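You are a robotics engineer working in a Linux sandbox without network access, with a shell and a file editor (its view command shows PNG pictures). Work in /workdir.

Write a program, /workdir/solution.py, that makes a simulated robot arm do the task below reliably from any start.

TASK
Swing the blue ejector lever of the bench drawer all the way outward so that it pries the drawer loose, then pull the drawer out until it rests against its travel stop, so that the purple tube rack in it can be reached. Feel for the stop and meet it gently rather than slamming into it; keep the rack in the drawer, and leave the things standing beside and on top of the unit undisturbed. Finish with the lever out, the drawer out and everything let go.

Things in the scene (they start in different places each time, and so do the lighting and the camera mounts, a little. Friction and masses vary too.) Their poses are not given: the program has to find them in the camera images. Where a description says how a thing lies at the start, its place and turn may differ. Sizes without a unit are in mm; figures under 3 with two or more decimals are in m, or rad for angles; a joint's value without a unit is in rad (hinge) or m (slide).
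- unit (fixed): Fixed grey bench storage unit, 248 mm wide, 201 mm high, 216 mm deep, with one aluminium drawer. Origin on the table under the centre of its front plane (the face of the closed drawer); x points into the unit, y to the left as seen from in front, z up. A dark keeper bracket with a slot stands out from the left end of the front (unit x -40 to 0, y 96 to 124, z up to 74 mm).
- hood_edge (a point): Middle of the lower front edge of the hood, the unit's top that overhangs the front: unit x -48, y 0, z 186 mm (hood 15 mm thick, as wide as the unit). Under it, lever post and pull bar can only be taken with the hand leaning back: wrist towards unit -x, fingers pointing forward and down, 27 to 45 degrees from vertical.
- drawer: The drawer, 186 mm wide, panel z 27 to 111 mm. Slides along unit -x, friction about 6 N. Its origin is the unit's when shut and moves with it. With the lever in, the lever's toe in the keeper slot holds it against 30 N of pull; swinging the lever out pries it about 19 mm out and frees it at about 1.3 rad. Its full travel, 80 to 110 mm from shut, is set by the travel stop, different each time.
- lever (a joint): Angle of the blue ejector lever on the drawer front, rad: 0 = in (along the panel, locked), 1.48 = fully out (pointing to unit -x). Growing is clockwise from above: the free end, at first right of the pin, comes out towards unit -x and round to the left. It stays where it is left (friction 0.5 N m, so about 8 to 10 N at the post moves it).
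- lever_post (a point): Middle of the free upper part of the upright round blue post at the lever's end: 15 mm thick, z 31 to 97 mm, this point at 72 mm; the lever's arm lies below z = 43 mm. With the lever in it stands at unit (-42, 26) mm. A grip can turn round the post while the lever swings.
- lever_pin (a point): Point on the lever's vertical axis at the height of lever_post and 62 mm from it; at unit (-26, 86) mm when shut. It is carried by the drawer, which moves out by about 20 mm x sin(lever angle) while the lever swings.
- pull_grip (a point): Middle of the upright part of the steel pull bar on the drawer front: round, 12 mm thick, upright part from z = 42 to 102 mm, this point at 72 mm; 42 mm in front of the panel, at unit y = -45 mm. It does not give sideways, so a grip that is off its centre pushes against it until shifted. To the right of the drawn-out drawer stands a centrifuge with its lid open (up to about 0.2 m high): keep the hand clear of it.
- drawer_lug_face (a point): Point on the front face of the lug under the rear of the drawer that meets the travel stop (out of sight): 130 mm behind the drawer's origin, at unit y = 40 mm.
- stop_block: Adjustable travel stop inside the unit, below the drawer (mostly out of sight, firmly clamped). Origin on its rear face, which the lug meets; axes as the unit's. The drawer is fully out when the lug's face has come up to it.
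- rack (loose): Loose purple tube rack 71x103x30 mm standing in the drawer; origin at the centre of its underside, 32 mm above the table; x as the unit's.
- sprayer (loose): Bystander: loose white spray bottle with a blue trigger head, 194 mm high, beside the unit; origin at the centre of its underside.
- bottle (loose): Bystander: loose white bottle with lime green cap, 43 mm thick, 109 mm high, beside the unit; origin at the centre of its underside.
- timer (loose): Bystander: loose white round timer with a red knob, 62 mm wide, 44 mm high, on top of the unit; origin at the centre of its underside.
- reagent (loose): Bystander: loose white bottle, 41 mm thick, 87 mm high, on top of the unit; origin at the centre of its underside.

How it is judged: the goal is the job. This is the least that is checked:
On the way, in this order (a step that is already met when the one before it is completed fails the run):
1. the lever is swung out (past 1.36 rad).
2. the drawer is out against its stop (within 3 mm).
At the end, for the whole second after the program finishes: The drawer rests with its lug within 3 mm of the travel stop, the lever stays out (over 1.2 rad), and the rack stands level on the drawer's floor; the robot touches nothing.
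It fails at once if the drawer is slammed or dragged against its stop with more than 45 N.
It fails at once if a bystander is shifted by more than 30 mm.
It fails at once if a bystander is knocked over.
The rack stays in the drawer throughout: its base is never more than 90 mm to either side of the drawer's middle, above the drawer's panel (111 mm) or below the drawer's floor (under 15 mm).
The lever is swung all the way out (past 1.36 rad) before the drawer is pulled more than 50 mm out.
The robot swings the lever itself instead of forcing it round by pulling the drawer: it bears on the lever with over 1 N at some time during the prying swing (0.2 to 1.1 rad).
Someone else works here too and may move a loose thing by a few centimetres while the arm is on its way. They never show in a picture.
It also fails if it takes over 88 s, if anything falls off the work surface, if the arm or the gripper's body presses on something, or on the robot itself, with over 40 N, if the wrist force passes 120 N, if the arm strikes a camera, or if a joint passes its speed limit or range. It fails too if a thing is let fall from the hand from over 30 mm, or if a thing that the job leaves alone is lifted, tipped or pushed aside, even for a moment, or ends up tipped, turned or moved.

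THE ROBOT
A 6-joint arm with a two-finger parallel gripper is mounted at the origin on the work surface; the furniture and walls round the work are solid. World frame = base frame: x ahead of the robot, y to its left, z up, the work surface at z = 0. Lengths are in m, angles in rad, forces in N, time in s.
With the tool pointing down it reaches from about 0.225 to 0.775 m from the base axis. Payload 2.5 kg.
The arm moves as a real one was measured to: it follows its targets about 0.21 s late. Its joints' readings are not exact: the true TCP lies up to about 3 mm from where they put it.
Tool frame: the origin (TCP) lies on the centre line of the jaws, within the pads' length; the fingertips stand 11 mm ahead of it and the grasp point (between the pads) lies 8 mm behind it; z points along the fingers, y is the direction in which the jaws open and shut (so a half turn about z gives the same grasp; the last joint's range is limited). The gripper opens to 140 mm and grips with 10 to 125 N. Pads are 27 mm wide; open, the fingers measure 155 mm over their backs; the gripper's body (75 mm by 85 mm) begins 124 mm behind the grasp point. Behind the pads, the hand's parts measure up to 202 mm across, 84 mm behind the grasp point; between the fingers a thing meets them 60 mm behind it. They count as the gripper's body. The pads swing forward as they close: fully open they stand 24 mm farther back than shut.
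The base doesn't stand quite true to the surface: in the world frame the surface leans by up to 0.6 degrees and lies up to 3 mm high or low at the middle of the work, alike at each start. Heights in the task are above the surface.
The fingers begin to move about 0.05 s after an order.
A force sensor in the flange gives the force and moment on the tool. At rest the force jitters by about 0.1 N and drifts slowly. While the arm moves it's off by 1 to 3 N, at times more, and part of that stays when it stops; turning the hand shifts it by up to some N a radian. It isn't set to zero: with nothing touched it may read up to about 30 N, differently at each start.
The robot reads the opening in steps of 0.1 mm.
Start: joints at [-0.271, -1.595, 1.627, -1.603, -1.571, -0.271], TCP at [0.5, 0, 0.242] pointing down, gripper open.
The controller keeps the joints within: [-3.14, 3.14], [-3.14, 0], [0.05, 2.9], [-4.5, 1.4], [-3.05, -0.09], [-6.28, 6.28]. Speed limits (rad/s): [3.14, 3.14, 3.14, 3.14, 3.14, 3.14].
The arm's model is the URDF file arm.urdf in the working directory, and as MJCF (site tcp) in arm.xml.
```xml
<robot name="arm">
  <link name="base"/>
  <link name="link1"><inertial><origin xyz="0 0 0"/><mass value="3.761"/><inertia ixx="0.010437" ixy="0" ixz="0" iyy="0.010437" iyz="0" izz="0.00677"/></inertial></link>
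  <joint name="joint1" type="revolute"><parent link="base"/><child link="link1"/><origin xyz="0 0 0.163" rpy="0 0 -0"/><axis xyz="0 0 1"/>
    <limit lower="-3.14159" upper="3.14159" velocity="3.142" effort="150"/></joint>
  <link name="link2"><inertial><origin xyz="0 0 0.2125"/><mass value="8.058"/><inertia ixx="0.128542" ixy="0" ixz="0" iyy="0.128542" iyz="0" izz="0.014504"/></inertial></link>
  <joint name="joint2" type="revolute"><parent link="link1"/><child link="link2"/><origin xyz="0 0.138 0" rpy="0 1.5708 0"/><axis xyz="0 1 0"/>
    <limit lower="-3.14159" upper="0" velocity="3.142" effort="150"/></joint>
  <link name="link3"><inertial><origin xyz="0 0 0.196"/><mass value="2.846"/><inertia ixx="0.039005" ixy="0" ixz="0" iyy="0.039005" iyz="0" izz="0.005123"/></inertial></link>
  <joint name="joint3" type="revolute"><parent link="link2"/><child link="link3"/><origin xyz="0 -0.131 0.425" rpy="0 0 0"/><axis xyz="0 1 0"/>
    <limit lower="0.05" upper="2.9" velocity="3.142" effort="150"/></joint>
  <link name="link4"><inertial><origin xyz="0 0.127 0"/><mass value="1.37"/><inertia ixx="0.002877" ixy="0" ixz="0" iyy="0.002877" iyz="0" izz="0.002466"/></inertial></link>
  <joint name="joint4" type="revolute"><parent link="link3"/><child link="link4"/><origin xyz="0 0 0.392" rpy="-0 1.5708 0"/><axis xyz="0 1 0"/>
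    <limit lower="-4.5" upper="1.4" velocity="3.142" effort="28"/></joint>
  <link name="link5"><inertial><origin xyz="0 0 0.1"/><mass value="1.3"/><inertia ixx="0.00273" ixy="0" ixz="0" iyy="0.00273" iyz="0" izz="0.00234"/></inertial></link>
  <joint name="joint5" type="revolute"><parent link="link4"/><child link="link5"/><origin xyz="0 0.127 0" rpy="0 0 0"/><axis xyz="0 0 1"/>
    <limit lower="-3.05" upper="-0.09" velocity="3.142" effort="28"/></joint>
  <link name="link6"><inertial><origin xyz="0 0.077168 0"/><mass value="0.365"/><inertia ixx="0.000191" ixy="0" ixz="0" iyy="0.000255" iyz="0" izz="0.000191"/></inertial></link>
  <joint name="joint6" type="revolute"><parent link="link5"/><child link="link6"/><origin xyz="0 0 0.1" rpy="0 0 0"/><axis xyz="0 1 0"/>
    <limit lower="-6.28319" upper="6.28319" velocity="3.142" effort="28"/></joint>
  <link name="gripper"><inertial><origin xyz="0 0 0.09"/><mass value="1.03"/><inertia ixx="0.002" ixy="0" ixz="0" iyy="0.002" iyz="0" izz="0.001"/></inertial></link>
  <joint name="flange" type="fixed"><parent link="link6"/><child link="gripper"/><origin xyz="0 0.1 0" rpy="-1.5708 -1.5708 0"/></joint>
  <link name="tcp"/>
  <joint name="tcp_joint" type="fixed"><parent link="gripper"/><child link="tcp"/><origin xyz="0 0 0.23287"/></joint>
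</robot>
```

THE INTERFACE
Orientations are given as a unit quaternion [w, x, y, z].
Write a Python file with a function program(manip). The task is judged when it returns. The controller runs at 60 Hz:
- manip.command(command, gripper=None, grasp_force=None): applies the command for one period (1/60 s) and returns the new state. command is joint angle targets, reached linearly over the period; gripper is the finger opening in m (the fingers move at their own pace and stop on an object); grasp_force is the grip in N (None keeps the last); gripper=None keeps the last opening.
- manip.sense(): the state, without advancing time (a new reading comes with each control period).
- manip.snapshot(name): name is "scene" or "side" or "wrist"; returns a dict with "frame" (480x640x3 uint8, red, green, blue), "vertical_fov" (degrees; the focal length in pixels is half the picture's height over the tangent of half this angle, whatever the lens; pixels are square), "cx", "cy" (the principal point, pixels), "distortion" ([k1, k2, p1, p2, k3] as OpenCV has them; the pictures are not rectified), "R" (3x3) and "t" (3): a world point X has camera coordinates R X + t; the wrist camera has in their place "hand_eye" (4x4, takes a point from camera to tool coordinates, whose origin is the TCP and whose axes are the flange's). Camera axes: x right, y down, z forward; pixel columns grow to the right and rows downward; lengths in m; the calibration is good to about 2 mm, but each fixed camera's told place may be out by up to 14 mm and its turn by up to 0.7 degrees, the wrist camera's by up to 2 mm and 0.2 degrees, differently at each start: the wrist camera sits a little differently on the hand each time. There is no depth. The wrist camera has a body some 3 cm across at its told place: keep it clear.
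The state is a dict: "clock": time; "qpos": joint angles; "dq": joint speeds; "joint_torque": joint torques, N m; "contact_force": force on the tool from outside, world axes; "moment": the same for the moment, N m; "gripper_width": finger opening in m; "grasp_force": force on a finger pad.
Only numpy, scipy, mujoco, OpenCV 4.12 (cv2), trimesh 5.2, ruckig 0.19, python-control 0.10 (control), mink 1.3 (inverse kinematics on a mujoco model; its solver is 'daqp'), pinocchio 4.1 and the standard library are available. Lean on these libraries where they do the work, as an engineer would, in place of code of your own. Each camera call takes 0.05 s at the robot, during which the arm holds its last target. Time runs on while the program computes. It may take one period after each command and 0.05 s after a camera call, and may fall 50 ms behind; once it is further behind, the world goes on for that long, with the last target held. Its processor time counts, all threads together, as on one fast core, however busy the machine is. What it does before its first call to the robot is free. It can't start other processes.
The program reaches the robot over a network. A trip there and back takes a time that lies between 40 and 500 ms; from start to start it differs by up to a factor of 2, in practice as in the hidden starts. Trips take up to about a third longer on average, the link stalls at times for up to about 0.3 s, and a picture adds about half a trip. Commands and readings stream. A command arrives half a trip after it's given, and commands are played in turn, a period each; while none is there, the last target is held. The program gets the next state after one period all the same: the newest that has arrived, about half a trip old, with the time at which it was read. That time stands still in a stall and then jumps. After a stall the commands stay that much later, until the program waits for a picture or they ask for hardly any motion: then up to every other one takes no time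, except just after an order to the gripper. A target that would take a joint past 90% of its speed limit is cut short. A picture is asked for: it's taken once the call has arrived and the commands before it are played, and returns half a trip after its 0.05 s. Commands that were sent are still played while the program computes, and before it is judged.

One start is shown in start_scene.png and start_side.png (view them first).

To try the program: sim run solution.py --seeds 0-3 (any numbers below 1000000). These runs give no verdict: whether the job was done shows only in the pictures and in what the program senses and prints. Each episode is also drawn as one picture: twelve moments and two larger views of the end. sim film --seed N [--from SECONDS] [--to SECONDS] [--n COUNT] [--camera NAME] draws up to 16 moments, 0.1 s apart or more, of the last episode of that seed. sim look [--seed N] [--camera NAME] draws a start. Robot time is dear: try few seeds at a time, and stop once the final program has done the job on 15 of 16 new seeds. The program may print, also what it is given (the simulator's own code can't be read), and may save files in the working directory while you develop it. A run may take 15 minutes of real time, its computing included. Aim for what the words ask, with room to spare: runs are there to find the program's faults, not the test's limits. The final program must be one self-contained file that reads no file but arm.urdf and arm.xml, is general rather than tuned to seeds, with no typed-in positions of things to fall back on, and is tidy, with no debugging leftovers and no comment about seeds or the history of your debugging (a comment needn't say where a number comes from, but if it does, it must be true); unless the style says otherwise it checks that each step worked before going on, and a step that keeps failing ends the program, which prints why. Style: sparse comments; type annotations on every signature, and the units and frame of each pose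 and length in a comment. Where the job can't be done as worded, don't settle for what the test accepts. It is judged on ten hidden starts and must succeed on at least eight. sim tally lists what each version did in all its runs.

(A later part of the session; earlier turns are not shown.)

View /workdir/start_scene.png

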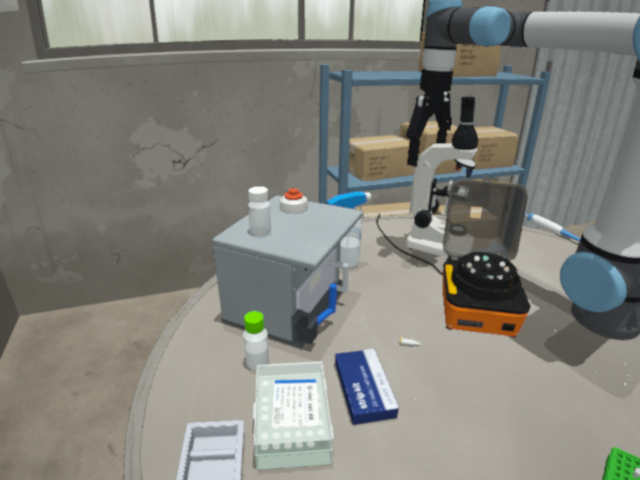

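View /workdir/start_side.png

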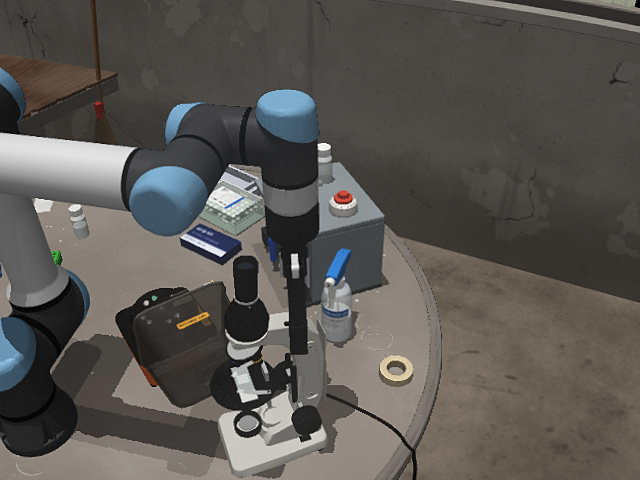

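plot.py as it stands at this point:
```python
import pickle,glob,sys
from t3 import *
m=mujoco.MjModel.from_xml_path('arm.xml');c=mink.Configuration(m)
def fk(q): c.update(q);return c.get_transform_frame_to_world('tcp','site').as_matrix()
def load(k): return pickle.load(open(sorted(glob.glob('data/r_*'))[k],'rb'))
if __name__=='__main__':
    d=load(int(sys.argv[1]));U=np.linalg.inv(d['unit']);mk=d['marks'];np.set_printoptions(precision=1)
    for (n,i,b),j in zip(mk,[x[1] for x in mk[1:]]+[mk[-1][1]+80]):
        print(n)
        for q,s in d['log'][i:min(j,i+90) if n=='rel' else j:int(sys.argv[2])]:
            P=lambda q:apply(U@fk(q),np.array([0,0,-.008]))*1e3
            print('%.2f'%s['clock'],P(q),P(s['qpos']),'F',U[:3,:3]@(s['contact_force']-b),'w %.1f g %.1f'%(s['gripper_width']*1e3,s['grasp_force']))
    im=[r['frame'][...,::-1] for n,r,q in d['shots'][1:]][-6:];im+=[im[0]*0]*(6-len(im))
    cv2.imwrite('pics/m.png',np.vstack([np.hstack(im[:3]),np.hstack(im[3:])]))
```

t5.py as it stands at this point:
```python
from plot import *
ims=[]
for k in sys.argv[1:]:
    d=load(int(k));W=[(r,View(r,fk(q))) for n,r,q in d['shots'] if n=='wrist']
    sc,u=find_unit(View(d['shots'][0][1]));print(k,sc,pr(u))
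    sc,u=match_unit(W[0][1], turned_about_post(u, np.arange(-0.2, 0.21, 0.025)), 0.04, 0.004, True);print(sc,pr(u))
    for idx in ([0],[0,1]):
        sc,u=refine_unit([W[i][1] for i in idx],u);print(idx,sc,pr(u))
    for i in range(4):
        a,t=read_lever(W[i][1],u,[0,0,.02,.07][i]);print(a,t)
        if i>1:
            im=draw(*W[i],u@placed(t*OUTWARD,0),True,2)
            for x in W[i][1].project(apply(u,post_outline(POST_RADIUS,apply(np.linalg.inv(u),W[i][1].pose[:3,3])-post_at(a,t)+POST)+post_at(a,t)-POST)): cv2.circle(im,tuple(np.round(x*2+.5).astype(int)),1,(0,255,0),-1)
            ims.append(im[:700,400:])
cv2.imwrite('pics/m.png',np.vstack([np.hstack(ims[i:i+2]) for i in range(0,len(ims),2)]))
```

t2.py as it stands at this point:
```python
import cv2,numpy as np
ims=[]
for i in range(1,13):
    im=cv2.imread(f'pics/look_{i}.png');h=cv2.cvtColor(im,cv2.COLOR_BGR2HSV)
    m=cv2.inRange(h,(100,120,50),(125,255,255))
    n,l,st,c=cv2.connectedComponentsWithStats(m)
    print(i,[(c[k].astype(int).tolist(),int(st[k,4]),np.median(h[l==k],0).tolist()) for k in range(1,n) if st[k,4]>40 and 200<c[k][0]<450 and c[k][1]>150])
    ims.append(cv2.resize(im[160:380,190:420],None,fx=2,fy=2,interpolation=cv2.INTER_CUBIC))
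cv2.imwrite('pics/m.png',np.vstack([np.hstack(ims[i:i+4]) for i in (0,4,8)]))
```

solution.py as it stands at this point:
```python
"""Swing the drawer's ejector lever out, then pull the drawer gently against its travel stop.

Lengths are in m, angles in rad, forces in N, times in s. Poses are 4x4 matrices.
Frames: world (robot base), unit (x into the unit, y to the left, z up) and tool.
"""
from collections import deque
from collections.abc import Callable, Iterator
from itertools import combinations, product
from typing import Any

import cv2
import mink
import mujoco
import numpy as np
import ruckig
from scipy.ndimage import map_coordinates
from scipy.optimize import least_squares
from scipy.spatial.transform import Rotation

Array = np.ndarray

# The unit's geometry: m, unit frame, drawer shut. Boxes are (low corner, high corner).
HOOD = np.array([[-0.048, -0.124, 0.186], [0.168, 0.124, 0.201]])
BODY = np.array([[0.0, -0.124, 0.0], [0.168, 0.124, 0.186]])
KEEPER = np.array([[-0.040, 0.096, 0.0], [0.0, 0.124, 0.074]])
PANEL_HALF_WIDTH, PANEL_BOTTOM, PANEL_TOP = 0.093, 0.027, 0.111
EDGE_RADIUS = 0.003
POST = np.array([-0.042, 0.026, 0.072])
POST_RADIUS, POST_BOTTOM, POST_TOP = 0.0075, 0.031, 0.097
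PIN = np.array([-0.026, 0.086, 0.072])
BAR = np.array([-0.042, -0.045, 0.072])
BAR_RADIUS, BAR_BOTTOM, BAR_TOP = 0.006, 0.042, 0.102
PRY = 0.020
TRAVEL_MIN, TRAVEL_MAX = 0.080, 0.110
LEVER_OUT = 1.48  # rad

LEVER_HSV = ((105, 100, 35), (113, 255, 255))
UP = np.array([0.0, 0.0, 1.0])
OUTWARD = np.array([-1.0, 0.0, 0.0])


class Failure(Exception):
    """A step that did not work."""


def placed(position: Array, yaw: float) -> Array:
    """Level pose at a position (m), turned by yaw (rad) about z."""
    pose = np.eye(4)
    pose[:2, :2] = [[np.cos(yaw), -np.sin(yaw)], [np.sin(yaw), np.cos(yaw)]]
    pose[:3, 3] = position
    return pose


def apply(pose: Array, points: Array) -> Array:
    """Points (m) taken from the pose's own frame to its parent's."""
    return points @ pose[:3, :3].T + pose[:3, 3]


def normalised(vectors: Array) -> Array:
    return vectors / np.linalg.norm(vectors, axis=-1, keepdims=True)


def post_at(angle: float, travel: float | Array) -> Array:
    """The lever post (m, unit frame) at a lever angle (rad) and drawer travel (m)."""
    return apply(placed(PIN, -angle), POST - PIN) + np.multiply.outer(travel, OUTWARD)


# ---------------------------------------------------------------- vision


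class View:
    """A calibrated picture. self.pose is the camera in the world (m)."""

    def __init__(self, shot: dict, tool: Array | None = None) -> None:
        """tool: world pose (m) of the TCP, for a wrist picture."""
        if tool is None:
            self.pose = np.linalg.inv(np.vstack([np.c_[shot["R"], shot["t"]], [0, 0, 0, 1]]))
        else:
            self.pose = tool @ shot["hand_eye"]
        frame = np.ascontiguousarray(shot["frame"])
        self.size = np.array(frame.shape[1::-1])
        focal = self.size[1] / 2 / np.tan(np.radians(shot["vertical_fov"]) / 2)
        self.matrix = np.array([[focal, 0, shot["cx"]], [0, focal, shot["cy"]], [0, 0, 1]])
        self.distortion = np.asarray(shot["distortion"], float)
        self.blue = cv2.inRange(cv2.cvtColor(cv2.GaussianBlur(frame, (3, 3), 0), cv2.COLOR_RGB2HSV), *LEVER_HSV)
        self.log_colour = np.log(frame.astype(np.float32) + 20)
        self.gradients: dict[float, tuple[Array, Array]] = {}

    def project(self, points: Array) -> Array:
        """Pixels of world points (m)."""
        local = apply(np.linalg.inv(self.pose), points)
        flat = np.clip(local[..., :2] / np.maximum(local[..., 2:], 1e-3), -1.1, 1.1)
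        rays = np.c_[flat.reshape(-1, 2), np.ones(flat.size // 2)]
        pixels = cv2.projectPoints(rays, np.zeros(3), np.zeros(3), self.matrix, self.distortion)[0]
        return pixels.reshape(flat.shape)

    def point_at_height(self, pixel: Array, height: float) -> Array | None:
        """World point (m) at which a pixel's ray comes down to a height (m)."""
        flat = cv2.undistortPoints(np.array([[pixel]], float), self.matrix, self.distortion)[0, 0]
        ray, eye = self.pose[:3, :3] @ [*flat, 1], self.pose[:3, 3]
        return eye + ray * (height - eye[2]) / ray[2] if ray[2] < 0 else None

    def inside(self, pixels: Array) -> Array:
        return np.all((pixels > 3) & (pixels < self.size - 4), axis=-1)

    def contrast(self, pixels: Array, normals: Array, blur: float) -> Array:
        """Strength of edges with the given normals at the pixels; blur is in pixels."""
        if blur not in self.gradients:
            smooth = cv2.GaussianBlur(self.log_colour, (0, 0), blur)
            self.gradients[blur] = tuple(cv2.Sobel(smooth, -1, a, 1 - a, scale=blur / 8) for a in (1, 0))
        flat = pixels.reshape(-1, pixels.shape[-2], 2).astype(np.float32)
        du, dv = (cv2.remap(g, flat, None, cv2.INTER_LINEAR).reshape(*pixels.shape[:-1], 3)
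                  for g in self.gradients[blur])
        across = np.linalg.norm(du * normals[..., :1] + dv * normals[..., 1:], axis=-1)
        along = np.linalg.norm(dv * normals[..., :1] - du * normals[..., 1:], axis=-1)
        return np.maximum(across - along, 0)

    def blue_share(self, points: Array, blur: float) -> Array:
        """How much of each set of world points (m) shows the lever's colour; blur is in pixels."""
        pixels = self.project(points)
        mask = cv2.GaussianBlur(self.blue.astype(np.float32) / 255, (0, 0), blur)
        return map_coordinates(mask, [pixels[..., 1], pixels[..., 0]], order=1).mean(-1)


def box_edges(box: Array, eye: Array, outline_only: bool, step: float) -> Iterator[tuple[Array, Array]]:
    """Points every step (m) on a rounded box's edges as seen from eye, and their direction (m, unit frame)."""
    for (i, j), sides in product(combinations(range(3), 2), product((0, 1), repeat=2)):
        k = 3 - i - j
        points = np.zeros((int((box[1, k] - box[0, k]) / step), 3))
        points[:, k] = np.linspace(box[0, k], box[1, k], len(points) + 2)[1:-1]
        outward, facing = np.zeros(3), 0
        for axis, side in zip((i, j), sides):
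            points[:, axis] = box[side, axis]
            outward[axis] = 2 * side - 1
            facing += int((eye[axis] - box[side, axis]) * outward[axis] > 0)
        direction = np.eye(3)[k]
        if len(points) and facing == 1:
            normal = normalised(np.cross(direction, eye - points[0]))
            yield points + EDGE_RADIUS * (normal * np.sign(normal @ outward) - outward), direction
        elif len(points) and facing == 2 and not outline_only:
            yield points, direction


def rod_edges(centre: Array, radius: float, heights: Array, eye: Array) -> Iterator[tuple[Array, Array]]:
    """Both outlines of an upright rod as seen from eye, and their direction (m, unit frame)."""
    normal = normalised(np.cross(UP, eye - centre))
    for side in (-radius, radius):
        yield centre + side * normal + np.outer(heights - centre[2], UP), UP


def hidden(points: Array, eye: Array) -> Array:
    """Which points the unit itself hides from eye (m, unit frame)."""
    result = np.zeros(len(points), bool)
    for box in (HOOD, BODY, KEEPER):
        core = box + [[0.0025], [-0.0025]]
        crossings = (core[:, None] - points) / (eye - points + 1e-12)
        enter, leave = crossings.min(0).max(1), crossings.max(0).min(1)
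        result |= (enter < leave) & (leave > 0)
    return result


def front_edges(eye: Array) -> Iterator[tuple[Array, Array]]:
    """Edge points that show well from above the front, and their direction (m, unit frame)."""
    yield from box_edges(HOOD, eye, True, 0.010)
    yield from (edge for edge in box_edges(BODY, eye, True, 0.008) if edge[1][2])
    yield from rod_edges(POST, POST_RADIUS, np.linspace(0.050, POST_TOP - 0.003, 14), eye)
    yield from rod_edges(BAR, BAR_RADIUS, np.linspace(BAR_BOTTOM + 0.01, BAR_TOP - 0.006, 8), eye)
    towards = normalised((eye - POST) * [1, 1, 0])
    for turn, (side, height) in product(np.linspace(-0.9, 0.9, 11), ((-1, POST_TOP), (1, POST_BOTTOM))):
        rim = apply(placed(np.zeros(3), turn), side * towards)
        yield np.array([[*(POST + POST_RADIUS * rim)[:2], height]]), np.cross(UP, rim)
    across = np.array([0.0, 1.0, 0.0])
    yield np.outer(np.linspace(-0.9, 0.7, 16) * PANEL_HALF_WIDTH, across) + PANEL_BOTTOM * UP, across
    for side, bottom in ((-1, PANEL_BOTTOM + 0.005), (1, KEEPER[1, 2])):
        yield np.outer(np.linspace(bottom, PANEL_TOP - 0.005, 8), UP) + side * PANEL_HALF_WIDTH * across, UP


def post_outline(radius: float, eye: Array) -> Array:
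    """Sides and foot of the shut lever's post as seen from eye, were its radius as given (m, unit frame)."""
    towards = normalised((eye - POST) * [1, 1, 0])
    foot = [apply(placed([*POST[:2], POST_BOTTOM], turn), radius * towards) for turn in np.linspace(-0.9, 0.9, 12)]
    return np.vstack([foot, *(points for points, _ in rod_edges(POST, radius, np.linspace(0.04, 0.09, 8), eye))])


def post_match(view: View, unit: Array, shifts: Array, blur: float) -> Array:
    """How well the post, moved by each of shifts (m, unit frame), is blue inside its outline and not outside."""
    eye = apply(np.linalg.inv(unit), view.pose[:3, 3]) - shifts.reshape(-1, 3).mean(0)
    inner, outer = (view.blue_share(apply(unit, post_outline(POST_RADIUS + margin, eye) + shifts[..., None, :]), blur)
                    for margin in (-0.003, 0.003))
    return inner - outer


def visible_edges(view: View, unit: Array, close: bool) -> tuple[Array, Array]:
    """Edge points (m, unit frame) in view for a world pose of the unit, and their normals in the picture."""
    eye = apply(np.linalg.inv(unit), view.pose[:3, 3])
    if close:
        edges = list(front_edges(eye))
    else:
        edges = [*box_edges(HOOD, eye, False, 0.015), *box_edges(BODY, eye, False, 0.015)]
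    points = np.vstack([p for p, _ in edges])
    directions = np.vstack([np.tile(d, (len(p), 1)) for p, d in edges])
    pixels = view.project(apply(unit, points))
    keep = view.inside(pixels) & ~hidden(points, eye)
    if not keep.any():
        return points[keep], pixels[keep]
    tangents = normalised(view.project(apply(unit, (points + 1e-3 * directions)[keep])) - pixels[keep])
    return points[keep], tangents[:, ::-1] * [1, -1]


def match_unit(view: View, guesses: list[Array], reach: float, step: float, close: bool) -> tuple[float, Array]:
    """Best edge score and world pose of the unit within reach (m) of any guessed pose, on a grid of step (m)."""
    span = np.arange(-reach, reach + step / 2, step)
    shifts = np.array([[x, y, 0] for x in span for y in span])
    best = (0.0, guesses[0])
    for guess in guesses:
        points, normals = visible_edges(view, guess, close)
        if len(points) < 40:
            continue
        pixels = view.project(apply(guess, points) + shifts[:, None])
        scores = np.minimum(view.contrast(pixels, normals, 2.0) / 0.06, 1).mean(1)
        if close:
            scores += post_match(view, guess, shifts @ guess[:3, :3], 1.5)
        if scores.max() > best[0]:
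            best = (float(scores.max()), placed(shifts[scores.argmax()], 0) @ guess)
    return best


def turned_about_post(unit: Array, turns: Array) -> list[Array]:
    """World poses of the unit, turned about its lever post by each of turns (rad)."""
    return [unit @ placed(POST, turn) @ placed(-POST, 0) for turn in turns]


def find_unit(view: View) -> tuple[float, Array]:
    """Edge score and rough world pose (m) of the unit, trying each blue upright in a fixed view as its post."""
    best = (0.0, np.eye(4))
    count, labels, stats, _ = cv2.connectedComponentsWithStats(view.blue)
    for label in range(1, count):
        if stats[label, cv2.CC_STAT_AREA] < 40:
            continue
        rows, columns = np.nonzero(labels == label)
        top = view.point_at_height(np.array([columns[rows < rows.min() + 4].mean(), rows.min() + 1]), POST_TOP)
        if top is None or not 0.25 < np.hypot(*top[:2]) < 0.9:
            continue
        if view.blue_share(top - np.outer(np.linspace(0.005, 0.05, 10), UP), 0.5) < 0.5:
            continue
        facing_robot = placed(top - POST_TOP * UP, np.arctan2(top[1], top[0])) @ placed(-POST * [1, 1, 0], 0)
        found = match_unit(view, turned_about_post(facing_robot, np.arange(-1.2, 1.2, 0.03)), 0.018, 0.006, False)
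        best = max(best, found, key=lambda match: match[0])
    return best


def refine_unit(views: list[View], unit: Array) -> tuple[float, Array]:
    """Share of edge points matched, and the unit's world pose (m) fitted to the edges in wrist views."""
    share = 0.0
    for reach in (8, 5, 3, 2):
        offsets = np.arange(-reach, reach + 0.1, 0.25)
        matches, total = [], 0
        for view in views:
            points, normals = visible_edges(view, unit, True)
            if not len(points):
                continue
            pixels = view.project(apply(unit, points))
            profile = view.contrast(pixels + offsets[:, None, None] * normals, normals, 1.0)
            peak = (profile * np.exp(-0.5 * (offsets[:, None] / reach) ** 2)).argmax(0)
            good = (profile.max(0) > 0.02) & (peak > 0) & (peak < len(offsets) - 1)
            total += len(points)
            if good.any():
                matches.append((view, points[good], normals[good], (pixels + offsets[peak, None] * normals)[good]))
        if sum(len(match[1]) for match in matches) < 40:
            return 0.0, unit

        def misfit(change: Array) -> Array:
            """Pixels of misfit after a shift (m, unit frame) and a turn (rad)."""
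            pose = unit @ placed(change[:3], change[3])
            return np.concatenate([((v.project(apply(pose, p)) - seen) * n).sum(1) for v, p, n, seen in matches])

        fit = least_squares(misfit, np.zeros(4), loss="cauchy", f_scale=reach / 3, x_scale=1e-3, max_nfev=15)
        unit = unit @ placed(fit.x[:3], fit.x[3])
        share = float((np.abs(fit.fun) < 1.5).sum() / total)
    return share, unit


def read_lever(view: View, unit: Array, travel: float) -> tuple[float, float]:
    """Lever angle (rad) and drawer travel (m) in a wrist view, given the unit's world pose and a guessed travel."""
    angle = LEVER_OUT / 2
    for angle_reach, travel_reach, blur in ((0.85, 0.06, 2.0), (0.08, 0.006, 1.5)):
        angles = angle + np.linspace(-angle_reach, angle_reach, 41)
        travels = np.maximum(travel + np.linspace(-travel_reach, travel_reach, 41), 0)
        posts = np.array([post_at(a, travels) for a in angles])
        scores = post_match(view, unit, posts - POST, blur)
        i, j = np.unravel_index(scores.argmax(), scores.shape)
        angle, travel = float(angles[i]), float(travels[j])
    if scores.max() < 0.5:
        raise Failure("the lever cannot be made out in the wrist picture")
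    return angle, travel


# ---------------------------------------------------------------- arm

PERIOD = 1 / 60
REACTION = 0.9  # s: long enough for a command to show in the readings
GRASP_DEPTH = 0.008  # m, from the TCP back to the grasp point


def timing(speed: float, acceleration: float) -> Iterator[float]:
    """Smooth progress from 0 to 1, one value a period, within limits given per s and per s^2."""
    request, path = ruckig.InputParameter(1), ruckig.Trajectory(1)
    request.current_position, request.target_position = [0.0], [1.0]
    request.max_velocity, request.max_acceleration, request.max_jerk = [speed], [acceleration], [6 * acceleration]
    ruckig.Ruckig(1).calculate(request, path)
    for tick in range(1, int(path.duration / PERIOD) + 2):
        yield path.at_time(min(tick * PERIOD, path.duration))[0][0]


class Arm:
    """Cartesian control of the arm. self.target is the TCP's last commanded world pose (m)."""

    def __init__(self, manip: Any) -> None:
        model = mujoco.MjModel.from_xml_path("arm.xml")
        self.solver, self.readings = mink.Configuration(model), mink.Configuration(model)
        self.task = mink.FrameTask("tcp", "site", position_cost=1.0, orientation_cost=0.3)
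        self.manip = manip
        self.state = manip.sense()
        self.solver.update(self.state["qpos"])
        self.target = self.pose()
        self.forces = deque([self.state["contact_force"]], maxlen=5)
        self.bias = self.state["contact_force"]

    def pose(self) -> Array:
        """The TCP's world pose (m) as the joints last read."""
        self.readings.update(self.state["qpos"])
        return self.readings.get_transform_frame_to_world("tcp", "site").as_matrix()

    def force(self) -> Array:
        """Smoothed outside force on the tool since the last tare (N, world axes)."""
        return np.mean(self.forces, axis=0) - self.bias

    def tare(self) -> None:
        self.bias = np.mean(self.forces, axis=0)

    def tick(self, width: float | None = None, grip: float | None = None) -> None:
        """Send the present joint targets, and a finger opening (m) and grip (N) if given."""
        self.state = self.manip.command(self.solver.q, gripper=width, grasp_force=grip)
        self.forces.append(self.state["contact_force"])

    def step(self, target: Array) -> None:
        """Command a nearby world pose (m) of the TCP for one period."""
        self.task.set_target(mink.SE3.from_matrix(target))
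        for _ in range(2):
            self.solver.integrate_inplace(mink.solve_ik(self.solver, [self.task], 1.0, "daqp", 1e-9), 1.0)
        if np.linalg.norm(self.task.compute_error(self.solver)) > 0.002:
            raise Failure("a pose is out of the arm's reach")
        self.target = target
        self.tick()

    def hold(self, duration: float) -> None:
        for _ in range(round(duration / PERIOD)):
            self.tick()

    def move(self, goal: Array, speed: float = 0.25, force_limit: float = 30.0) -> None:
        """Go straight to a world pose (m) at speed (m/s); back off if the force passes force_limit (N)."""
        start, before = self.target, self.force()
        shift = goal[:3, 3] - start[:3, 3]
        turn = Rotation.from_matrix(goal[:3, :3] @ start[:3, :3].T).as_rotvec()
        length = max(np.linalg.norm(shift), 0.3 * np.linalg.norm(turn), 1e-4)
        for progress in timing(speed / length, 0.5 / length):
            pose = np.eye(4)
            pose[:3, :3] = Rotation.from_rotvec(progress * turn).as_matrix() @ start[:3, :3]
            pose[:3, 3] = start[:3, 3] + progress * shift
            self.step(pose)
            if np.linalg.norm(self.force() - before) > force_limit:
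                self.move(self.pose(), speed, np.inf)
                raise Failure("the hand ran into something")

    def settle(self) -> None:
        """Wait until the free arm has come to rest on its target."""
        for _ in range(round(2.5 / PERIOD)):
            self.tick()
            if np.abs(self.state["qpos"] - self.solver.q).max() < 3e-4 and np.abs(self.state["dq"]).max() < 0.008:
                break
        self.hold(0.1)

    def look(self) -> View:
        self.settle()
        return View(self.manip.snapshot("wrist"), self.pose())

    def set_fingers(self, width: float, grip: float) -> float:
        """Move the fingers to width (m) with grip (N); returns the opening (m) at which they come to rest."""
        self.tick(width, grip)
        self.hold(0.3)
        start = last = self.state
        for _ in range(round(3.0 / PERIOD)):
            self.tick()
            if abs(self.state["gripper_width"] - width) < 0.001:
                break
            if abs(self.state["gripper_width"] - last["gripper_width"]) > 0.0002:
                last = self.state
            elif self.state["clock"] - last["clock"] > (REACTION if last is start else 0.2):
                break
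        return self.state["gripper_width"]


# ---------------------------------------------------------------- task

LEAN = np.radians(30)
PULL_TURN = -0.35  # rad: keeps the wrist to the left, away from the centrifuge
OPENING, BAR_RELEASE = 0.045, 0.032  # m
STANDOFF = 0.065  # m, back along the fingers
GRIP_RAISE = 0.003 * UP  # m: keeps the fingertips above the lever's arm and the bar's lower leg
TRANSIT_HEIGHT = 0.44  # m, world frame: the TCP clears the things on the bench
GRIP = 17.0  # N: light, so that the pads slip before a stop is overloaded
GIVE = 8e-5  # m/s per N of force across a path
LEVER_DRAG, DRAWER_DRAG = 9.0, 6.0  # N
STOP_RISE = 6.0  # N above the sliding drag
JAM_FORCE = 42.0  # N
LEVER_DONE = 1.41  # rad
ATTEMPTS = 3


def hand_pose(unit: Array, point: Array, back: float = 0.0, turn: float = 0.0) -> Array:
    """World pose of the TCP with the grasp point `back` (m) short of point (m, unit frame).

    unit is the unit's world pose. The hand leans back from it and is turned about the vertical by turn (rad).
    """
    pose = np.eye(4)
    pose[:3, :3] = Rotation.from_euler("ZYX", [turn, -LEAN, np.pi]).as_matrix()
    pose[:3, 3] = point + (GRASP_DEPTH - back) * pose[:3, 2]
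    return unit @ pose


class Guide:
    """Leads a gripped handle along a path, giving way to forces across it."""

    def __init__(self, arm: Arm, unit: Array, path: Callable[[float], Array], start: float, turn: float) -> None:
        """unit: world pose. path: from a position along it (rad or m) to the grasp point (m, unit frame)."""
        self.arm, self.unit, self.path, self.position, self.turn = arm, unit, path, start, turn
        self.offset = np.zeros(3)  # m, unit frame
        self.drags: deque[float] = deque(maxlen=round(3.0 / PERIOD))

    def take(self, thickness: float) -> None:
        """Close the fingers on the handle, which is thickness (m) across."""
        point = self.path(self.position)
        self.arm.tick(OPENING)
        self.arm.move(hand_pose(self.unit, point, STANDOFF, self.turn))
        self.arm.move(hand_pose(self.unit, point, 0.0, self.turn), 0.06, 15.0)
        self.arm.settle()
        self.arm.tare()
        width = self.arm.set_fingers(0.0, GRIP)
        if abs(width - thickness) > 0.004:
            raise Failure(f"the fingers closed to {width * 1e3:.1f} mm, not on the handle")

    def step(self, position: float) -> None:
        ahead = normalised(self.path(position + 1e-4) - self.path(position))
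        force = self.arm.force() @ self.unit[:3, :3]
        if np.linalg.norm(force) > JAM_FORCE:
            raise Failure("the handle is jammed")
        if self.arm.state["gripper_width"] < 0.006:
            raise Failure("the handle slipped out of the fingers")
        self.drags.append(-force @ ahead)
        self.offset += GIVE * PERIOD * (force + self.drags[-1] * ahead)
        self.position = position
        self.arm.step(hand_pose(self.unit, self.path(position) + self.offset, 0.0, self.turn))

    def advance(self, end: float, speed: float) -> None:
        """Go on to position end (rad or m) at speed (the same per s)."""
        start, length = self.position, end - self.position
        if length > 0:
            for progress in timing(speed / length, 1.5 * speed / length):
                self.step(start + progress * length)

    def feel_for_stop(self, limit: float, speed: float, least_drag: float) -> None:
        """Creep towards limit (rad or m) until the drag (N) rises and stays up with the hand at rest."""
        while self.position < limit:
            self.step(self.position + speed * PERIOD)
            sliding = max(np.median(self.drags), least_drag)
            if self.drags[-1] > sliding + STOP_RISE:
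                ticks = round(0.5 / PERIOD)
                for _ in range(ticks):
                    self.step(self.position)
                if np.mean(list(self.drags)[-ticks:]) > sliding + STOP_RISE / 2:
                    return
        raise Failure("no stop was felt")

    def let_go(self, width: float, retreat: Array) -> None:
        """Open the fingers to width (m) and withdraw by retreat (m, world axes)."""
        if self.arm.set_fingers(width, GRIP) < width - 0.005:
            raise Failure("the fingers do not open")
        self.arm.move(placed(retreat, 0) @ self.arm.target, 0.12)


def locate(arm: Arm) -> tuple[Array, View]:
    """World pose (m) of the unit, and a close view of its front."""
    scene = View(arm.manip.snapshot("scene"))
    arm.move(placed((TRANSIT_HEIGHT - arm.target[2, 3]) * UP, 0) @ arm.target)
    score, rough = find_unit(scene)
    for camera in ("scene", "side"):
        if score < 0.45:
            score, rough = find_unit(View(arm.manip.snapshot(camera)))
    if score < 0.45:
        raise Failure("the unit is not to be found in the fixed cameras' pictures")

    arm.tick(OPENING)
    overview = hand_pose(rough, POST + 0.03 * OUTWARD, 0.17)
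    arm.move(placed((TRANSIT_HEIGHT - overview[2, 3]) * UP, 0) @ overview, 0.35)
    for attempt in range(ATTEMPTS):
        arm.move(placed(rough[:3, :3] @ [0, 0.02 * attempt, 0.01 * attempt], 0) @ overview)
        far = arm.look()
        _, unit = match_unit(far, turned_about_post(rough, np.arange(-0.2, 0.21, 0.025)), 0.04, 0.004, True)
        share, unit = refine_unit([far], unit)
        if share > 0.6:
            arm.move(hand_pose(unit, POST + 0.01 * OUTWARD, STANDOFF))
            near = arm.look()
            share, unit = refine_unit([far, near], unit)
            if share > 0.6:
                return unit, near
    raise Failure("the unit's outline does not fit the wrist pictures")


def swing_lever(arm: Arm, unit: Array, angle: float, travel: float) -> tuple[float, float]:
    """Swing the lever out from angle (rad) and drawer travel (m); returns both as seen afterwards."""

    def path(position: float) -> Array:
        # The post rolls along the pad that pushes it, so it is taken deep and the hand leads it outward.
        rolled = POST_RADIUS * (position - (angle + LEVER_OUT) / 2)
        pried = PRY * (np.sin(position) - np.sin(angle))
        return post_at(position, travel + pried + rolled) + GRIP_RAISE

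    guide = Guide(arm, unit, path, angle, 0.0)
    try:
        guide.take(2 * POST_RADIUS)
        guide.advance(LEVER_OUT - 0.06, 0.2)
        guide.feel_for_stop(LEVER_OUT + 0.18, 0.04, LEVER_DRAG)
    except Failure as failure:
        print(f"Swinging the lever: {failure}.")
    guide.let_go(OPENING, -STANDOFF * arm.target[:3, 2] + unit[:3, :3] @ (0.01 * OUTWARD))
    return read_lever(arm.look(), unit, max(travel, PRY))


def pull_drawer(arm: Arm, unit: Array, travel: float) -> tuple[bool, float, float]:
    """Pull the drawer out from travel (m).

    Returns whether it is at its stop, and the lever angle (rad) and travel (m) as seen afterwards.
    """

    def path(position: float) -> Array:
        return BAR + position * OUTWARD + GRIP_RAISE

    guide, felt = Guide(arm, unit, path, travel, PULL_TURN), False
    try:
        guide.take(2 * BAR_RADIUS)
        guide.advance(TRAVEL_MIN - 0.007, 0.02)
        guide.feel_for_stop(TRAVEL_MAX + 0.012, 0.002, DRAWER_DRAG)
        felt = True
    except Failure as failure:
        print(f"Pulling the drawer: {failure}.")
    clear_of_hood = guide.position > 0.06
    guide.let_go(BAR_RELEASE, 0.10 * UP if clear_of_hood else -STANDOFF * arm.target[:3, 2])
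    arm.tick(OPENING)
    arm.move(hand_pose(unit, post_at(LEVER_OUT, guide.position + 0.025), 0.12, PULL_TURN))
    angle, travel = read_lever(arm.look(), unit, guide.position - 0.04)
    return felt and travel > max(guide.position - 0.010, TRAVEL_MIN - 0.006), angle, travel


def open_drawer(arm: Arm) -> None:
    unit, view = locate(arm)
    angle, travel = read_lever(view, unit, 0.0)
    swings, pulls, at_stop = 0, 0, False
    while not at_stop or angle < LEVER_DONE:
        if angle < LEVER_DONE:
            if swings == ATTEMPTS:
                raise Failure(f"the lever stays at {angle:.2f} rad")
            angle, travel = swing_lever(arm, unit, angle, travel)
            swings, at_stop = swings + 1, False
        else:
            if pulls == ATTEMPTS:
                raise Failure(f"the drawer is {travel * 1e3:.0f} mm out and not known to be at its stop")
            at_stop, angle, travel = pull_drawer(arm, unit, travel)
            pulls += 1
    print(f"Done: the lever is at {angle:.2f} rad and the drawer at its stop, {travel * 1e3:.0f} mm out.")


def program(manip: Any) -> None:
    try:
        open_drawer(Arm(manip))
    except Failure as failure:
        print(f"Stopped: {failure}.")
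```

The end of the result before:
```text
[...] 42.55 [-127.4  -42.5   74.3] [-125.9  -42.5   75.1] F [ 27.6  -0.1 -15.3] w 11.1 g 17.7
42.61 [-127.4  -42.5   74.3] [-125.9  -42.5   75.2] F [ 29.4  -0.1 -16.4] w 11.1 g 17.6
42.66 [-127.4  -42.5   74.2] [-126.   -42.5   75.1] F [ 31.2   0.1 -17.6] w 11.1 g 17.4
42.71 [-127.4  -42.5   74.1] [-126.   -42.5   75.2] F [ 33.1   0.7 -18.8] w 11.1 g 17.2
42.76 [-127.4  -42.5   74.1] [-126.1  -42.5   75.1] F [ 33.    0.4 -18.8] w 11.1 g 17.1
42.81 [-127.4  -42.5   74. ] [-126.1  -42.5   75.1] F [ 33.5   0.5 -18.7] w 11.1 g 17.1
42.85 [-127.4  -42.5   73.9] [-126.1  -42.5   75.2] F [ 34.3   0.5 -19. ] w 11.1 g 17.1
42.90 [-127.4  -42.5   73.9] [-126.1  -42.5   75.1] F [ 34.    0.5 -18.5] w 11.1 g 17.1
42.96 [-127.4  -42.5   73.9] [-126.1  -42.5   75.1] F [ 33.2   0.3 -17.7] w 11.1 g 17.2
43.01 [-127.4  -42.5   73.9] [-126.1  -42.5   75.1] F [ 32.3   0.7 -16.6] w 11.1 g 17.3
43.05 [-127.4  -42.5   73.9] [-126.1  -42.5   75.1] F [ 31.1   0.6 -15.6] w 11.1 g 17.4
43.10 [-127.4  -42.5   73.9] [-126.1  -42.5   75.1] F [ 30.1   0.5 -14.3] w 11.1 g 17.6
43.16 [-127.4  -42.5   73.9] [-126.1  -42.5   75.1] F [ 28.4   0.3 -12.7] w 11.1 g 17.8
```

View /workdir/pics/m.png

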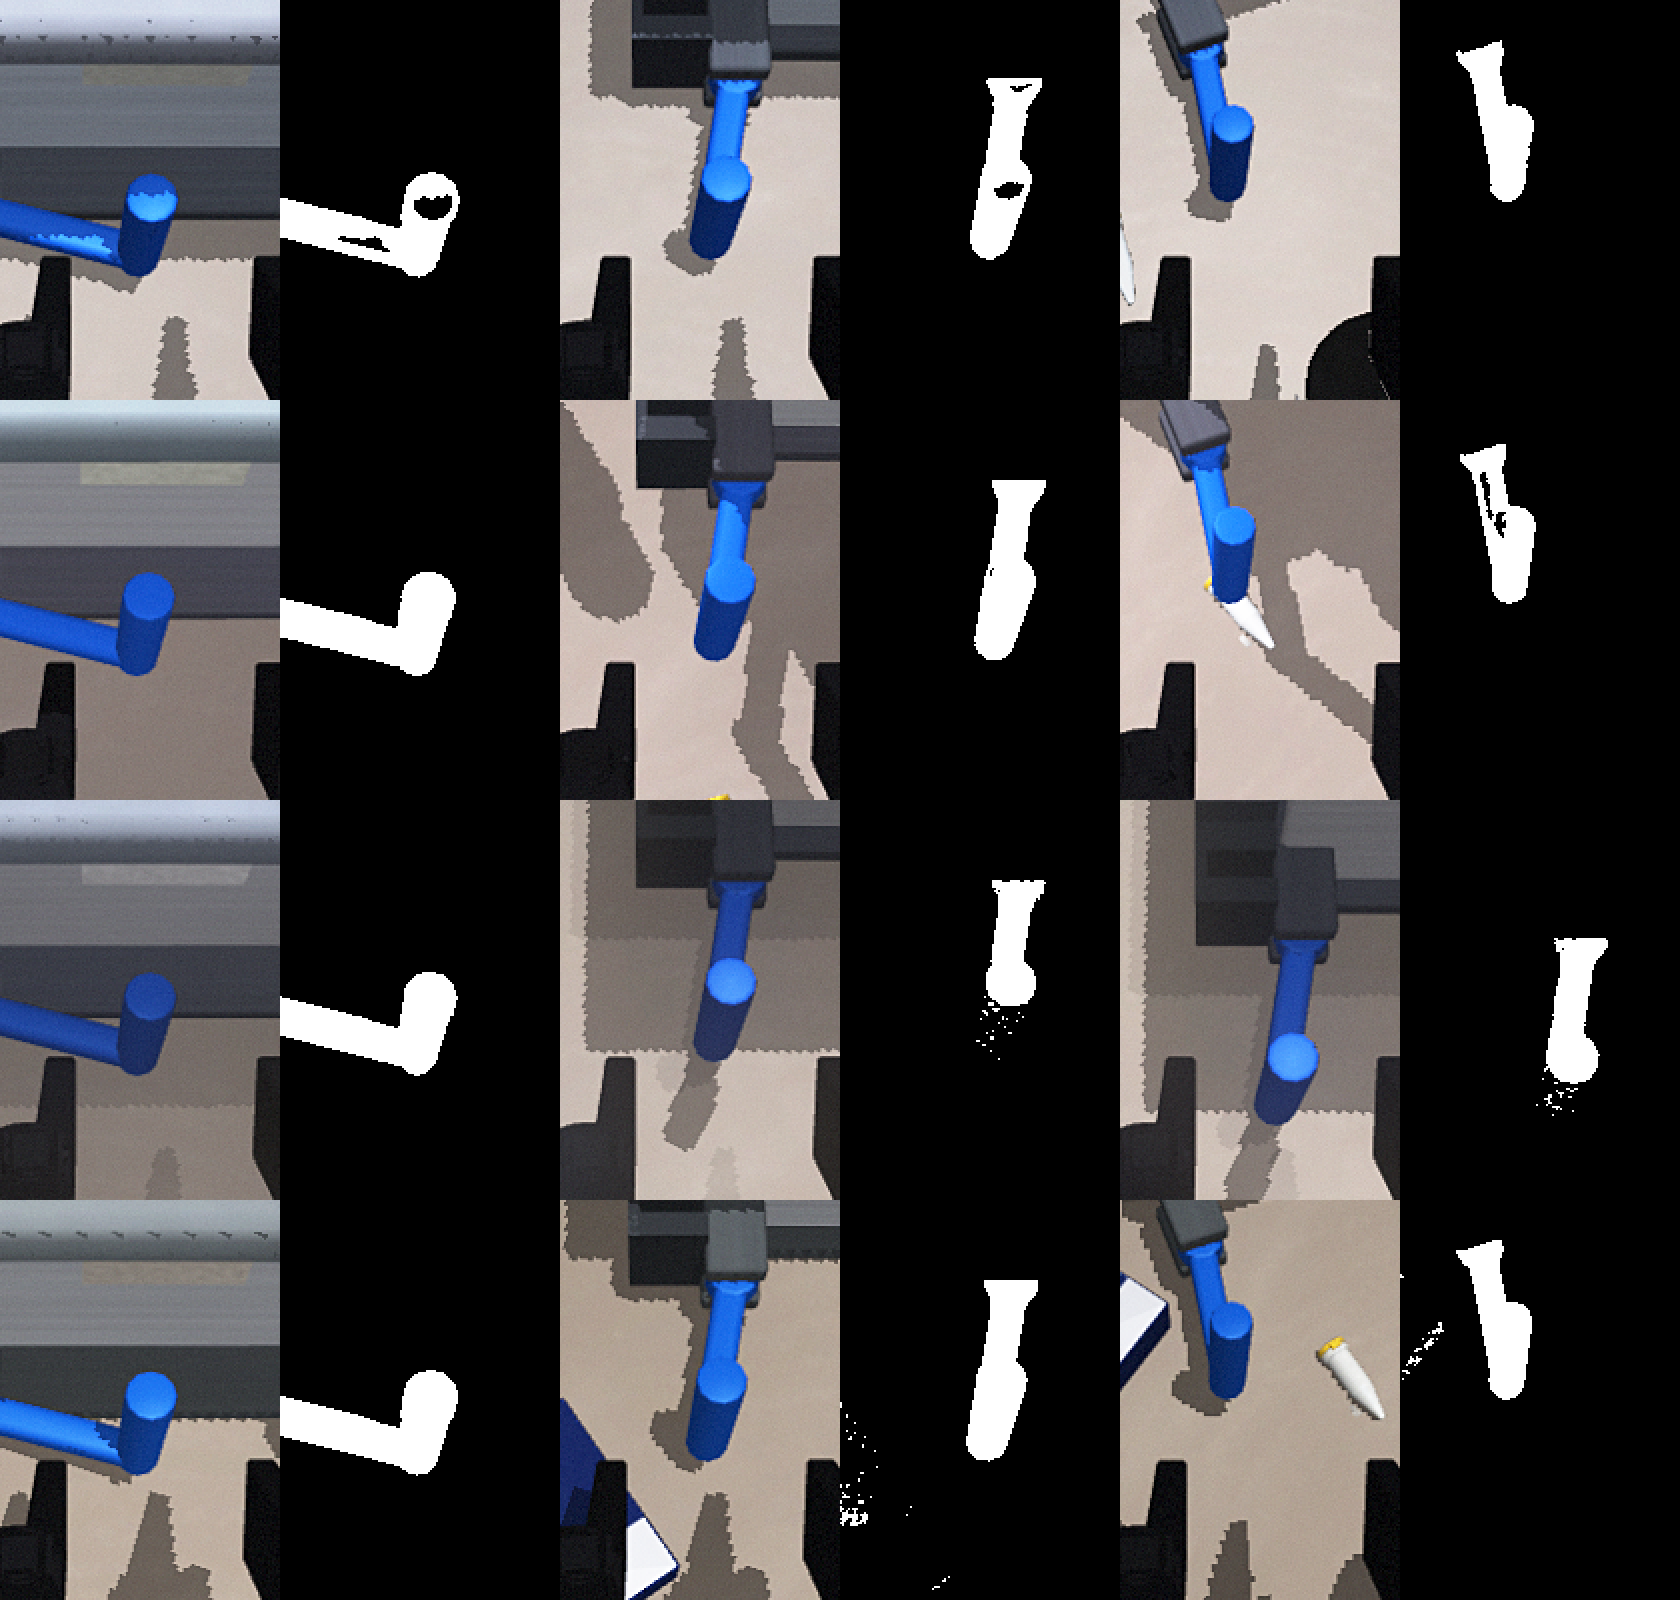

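```bash
cd /workdir; python - <<'E'
s=open('solution.py').read()
def cut(a,b,new):
    global s
    i=s.index(a);j=s.index(b,i);s=s[:i]+new+s[j:]
def rep(a,b):
    global s
    assert s.count(a)==1,a
    s=s.replace(a,b)
rep("LEVER_HSV = ((105, 100, 35), (113, 255, 255))","LEVER_HSV = ((100, 105, 40), (119, 255, 255))")
rep("Array = np.ndarray\n","Array = np.ndarray\nEdge = tuple[Array, Array]  # points along an edge (m, unit frame) and its direction\n")
s=s.replace("Iterator[tuple[Array, Array]]","Iterator[Edge]")
rep("OUTWARD = np","LEFT = np.array([0.0, 1.0, 0.0])\nOUTWARD = np")
rep('''    def contrast(self''','''    def normals(self, points: Array, directions: Array) -> Array:
        """Normals in the picture of edges that run through world points (m) in the given directions."""
        tangents = self.project(points + 1e-3 * directions) - self.project(points)
        return normalised(tangents[..., ::-1] * [1, -1] + 1e-9)

    def contrast(self''')
cut("    def blue_share","def box_edges",'''    def edge_share(self, points: Array, normals: Array, blur: float) -> Array:
        """How much of each set of world points (m) lies on edges with the given normals."""
        pixels = self.project(points)
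        return (np.minimum(self.contrast(pixels, normals, blur) / 0.06, 1) * self.inside(pixels)).mean(-1)

    def blue_share(self, points: Array) -> Array:
        """How much of each set of world points (m) shows the lever's colour."""
        pixels = self.project(points)
        return map_coordinates(self.blue / 255, [pixels[..., 1], pixels[..., 0]], order=1).mean(-1)


''')
cut("def front_edges","def match_unit",'''def post_edges(eye: Array, radius: float = POST_RADIUS) -> Iterator[Edge]:
    """Outline of the shut lever's post as seen from eye, were its radius as given (m, unit frame)."""
    yield from rod_edges(POST, radius, np.linspace(0.050, POST_TOP - 0.003, 14), eye)
    towards = normalised((eye - POST) * [1, 1, 0])
    for turn, (side, height) in product(np.linspace(-1.1, 1.1, 11), ((-1, POST_TOP), (1, POST_BOTTOM))):
        rim = apply(placed(np.zeros(3), turn), side * towards)
        yield np.array([[*(POST + radius * rim)[:2], height]]), np.cross(UP, rim)


def drawer_edges(eye: Array) -> Iterator[Edge]:
    """Outline of the shut drawer's pull bar and panel as seen from eye (m, unit frame)."""
    yield from rod_edges(BAR, BAR_RADIUS, np.linspace(BAR_BOTTOM + 0.01, BAR_TOP - 0.006, 8), eye)
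    yield np.outer(np.linspace(-0.9, 0.7, 16) * PANEL_HALF_WIDTH, LEFT) + PANEL_BOTTOM * UP, LEFT
    for side, bottom in ((-1, PANEL_BOTTOM + 0.005), (1, KEEPER[1, 2])):
        yield np.outer(np.linspace(bottom, PANEL_TOP - 0.005, 8), UP) + side * PANEL_HALF_WIDTH * LEFT, UP


def gathered(edges: Iterable[Edge]) -> tuple[Array, Array]:
    """All the edges' points (m, unit frame), and a direction for each."""
    return np.hsplit(np.vstack([np.c_[p, np.tile(d, (len(p), 1))] for p, d in edges]), 2)


def visible_edges(view: View, unit: Array, close: bool) -> tuple[Array, Array]:
    """Edge points (m, unit frame) in view for a world pose of the unit, and their normals in the picture."""
    eye = apply(np.linalg.inv(unit), view.pose[:3, 3])
    if close:
        uprights = [edge for edge in box_edges(BODY, eye, True, 0.008) if edge[1] @ UP]
        edges = [*box_edges(HOOD, eye, True, 0.010), *uprights, *post_edges(eye), *drawer_edges(eye)]
    else:
        edges = [*box_edges(HOOD, eye, False, 0.015), *box_edges(BODY, eye, False, 0.015)]
    points, directions = gathered(edges)
    world = apply(unit, points)
    keep = view.inside(view.project(world)) & ~hidden(points, eye)
    return points[keep], view.normals(world, directions @ unit[:3, :3].T)[keep]


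''')
rep("from collections.abc import Callable, Iterator","from collections.abc import Callable, Iterable, Iterator")
cut("        pixels = view.project(apply(guess, points)","        if scores.max() > best",'''        scores = view.edge_share(apply(guess, points) + shifts[:, None], normals, 2.0)
        if close:
            scores += view.blue_share(apply(guess, POST + POST_CORE) + shifts[:, None])
''')
rep("np.linspace(0.005, 0.05, 10), UP), 0.5) < 0.5","np.linspace(0.005, 0.05, 10), UP)) < 0.5")
rep("OUTWARD = np.array([-1.0, 0.0, 0.0])\n","""OUTWARD = np.array([-1.0, 0.0, 0.0])
# Points inside the post: m, unit axes, from POST.
POST_CORE = np.array([[x, y, z - POST[2]] for x in (-0.004, 0.004) for y in (-0.004, 0.004)
                      for z in np.linspace(POST_BOTTOM, POST_TOP, 4)])
""")
rep("def post_edges(eye: Array, radius: float = POST_RADIUS)","def post_edges(eye: Array)")
rep("as seen from eye, were its radius as given (m","as seen from eye (m")
rep("rod_edges(POST, radius,","rod_edges(POST, POST_RADIUS,");rep("(POST + radius * rim)","(POST + POST_RADIUS * rim)")
cut("def read_lever","# ---------------------------------------------------------------- arm",'''def read_lever(view: View, unit: Array, travel: float) -> tuple[float, float]:
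    """Lever angle (rad) and drawer travel (m) in a wrist view, given the unit's world pose and a guessed travel."""
    eye = apply(np.linalg.inv(unit), view.pose[:3, 3])

    def edge_share(edges: Callable[[Array], Iterator[Edge]], shifts: Array, blur: float) -> Array:
        """How well the edges fit when moved by each of shifts (m, unit frame)."""
        points, directions = gathered(edges(eye - shifts.reshape(-1, 3).mean(0)))
        world = apply(unit, points + shifts[..., None, :])
        return view.edge_share(world, view.normals(world, directions @ unit[:3, :3].T), blur)

    angle = LEVER_OUT / 2
    for angle_reach, travel_reach, count, blur in ((0.85, 0.06, 51, 2.0), (0.08, 0.005, 21, 1.0)):
        angles = angle + np.linspace(-angle_reach, angle_reach, count)
        travels = np.linspace(max(travel - travel_reach, -0.002), travel + travel_reach, count)
        posts = np.array([post_at(a, travels) for a in angles])
        scores = (view.blue_share(apply(unit, posts[..., None, :] + POST_CORE))
                  + edge_share(post_edges, posts - POST, blur)
                  + edge_share(drawer_edges, np.outer(travels, OUTWARD), blur)) / 3
        i, j = np.unravel_index(scores.argmax(), scores.shape)
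        angle, travel = float(angles[i]), float(travels[j])
    if scores.max() < 0.5:
        raise Failure("the lever cannot be made out in the wrist picture")
    return angle, travel


''')
cut("        self.tick(width, grip)\n        self.hold(0.3)","        start = last",'''        opening = self.state["gripper_width"]
        for between in np.linspace(opening, width, 2 + int(abs(width - opening) / (FINGER_SPEED * PERIOD))):
            self.tick(between, grip)
''')
rep("GRASP_DEPTH = 0.008","FINGER_SPEED = 0.05  # m/s\nGRASP_DEPTH = 0.008")
rep("GRIP = 17.0  # N: light, so that the pads slip before a stop is overloaded","POST_GRIP = 17.0  # N\nBAR_GRIPS = (11.0, 15.0, 19.0)  # N, per attempt: light, so that the pads slip before the stop is overloaded")
rep("def take(self, thickness: float)","def take(self, thickness: float, grip: float)")
rep("Close the fingers on the handle, which is thickness (m) across.","Close the fingers with grip (N) on the handle, which is thickness (m) across.")
rep("set_fingers(0.0, GRIP)","set_fingers(0.0, grip)");rep("set_fingers(width, GRIP)","set_fingers(width)")
rep("def set_fingers(self, width: float, grip: float)","def set_fingers(self, width: float, grip: float | None = None)")
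rep("take(2 * POST_RADIUS)","take(2 * POST_RADIUS, POST_GRIP)");rep("take(2 * BAR_RADIUS)","take(2 * BAR_RADIUS, grip)")
rep("def pull_drawer(arm: Arm, unit: Array, travel: float)","def pull_drawer(arm: Arm, unit: Array, travel: float, grip: float)")
rep("Pull the drawer out from travel (m).","Pull the drawer out from travel (m), holding the bar with grip (N).")
rep("pull_drawer(arm, unit, travel)","pull_drawer(arm, unit, travel, BAR_GRIPS[pulls])");rep("if pulls == ATTEMPTS","if pulls == len(BAR_GRIPS)")
open('solution.py','w').write(s)
E
cat > t5.py <<'E'
from plot import *
import solution
src=open('solution.py').read().replace("    return angle, travel\n\n\n# ---","    return angle, travel, scores.max()\n\n\n# ---");exec(src)
for k in sys.argv[1:]:
    d=load(int(k));W=[(r,View(r,fk(q))) for n,r,q in d['shots'] if n=='wrist'];t0=time.process_time()
    sc,u=find_unit(View(d['shots'][0][1]));print(k,round(sc,2),pr(u),round(time.process_time()-t0,2),end=' | ')
    sc,u=match_unit(W[0][1], turned_about_post(u, np.arange(-0.2, 0.21, 0.025)), 0.04, 0.004, True);print(round(sc,2),pr(u),end=' | ')
    for idx in ([0],[0,1]):
        sc,u=refine_unit([W[i][1] for i in idx],u)
    print(round(sc,2),pr(u));t0=time.process_time()
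    print('    ',*[np.array(read_lever(W[i][1],u,[0,0,.02,.06,.06][i])) for i in range(1,len(W))],round(time.process_time()-t0,2))
d=pickle.load(open(sorted(glob.glob('data/p1*'))[-1],'rb'))
for i in range(1,13):
    s=dict(d['scene']);s['frame']=cv2.imread(f'pics/look_{i}.png')[...,::-1];sc,u=find_unit(View(s));print(i,round(sc,2),pr(u))
sc,u=find_unit(View(d['side']));print('side',sc,pr(u))
E
python t5.py 0 1 2 3 4 5
```

```text
0 0.74 [ 0.5147  0.4278 -0.      0.2898] 0.79 | 1.68 [ 0.5104  0.4266 -0.      0.2648] | 0.87 [ 0.514   0.4247 -0.0051  0.2534]
     [-0.      0.0006  0.9359] [0.8    0.0139 0.9664] [0.808  0.0154 0.9662] 0.51
1 0.84 [ 0.5018  0.3224 -0.      0.4386] 0.78 | 1.73 [ 0.486   0.3288 -0.      0.4886] | 0.85 [ 0.4891  0.3288 -0.0056  0.4484]
     [0.002  0.0014 0.9437] [1.472  0.0182 0.9047] [1.47   0.1085 0.8015] [1.472  0.1027 0.7095] 0.56
2 0.84 [ 0.5301  0.3302 -0.      0.5561] 0.9 | 1.74 [ 0.522   0.3354 -0.      0.5811] | 0.86 [ 0.5248  0.3358 -0.0026  0.5591]
     [-0.008   0.0015  0.9165] [1.48   0.0188 0.9233] [1.472  0.084  0.8773] 0.41
3 0.74 [ 0.4882  0.3099 -0.      0.2393] 0.83 | 1.78 [ 0.4842  0.3139 -0.      0.2393] | 0.88 [ 0.4872  0.3145 -0.0055  0.2165]
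     [-0.      0.0006  0.9045] [1.472  0.0188 0.8957] [1.488  0.0859 0.8674] 0.42
4 0.85 [ 0.5325  0.3916 -0.      0.4731] 0.82 | 1.77 [ 0.5326  0.3888 -0.      0.4981] | 0.88 [ 0.5335  0.3902 -0.0036  0.4964]
     [-0.006   0.001   0.9108] [1.48   0.0193 0.9464] [1.48   0.0182 0.952 ] [1.472  0.0163 0.9534] 0.52
5 0.78 [ 0.51    0.3866 -0.      0.2772] 0.84 | 1.75 [ 0.4983  0.3918 -0.      0.3022] | 0.9 [ 0.5017  0.3907 -0.0055  0.303 ]
     [-0.008   0.0011  0.9141] [1.464  0.0198 0.9233] [1.48   0.1071 0.9212] 0.39
1 0.74 [ 0.5147  0.4278 -0.      0.2898]
2 0.71 [ 0.7734 -0.1018  0.     -1.1127]
3 0.72 [ 0.5054  0.4355 -0.      0.1855]
4 0.77 [ 0.5093  0.3451 -0.      0.4907]
5 0.7 [ 0.472   0.3795 -0.      0.3748]
6 0.65 [ 0.4689  0.3743 -0.      0.436 ]
7 0.65 [ 0.5221  0.399  -0.      0.3372]
8 0.6 [ 0.5215  0.4167 -0.      0.4905]
9 0.65 [ 0.5505  0.4507 -0.      0.5825]
10 0.66 [ 0.5181  0.4021 -0.      0.2583]
11 0.66 [ 0.4949  0.3295 -0.      0.1309]
12 0.72 [ 0.5417  0.3934 -0.      0.6615]
side 0.7436332909796793 [ 0.5235  0.4147 -0.      0.2757]
```

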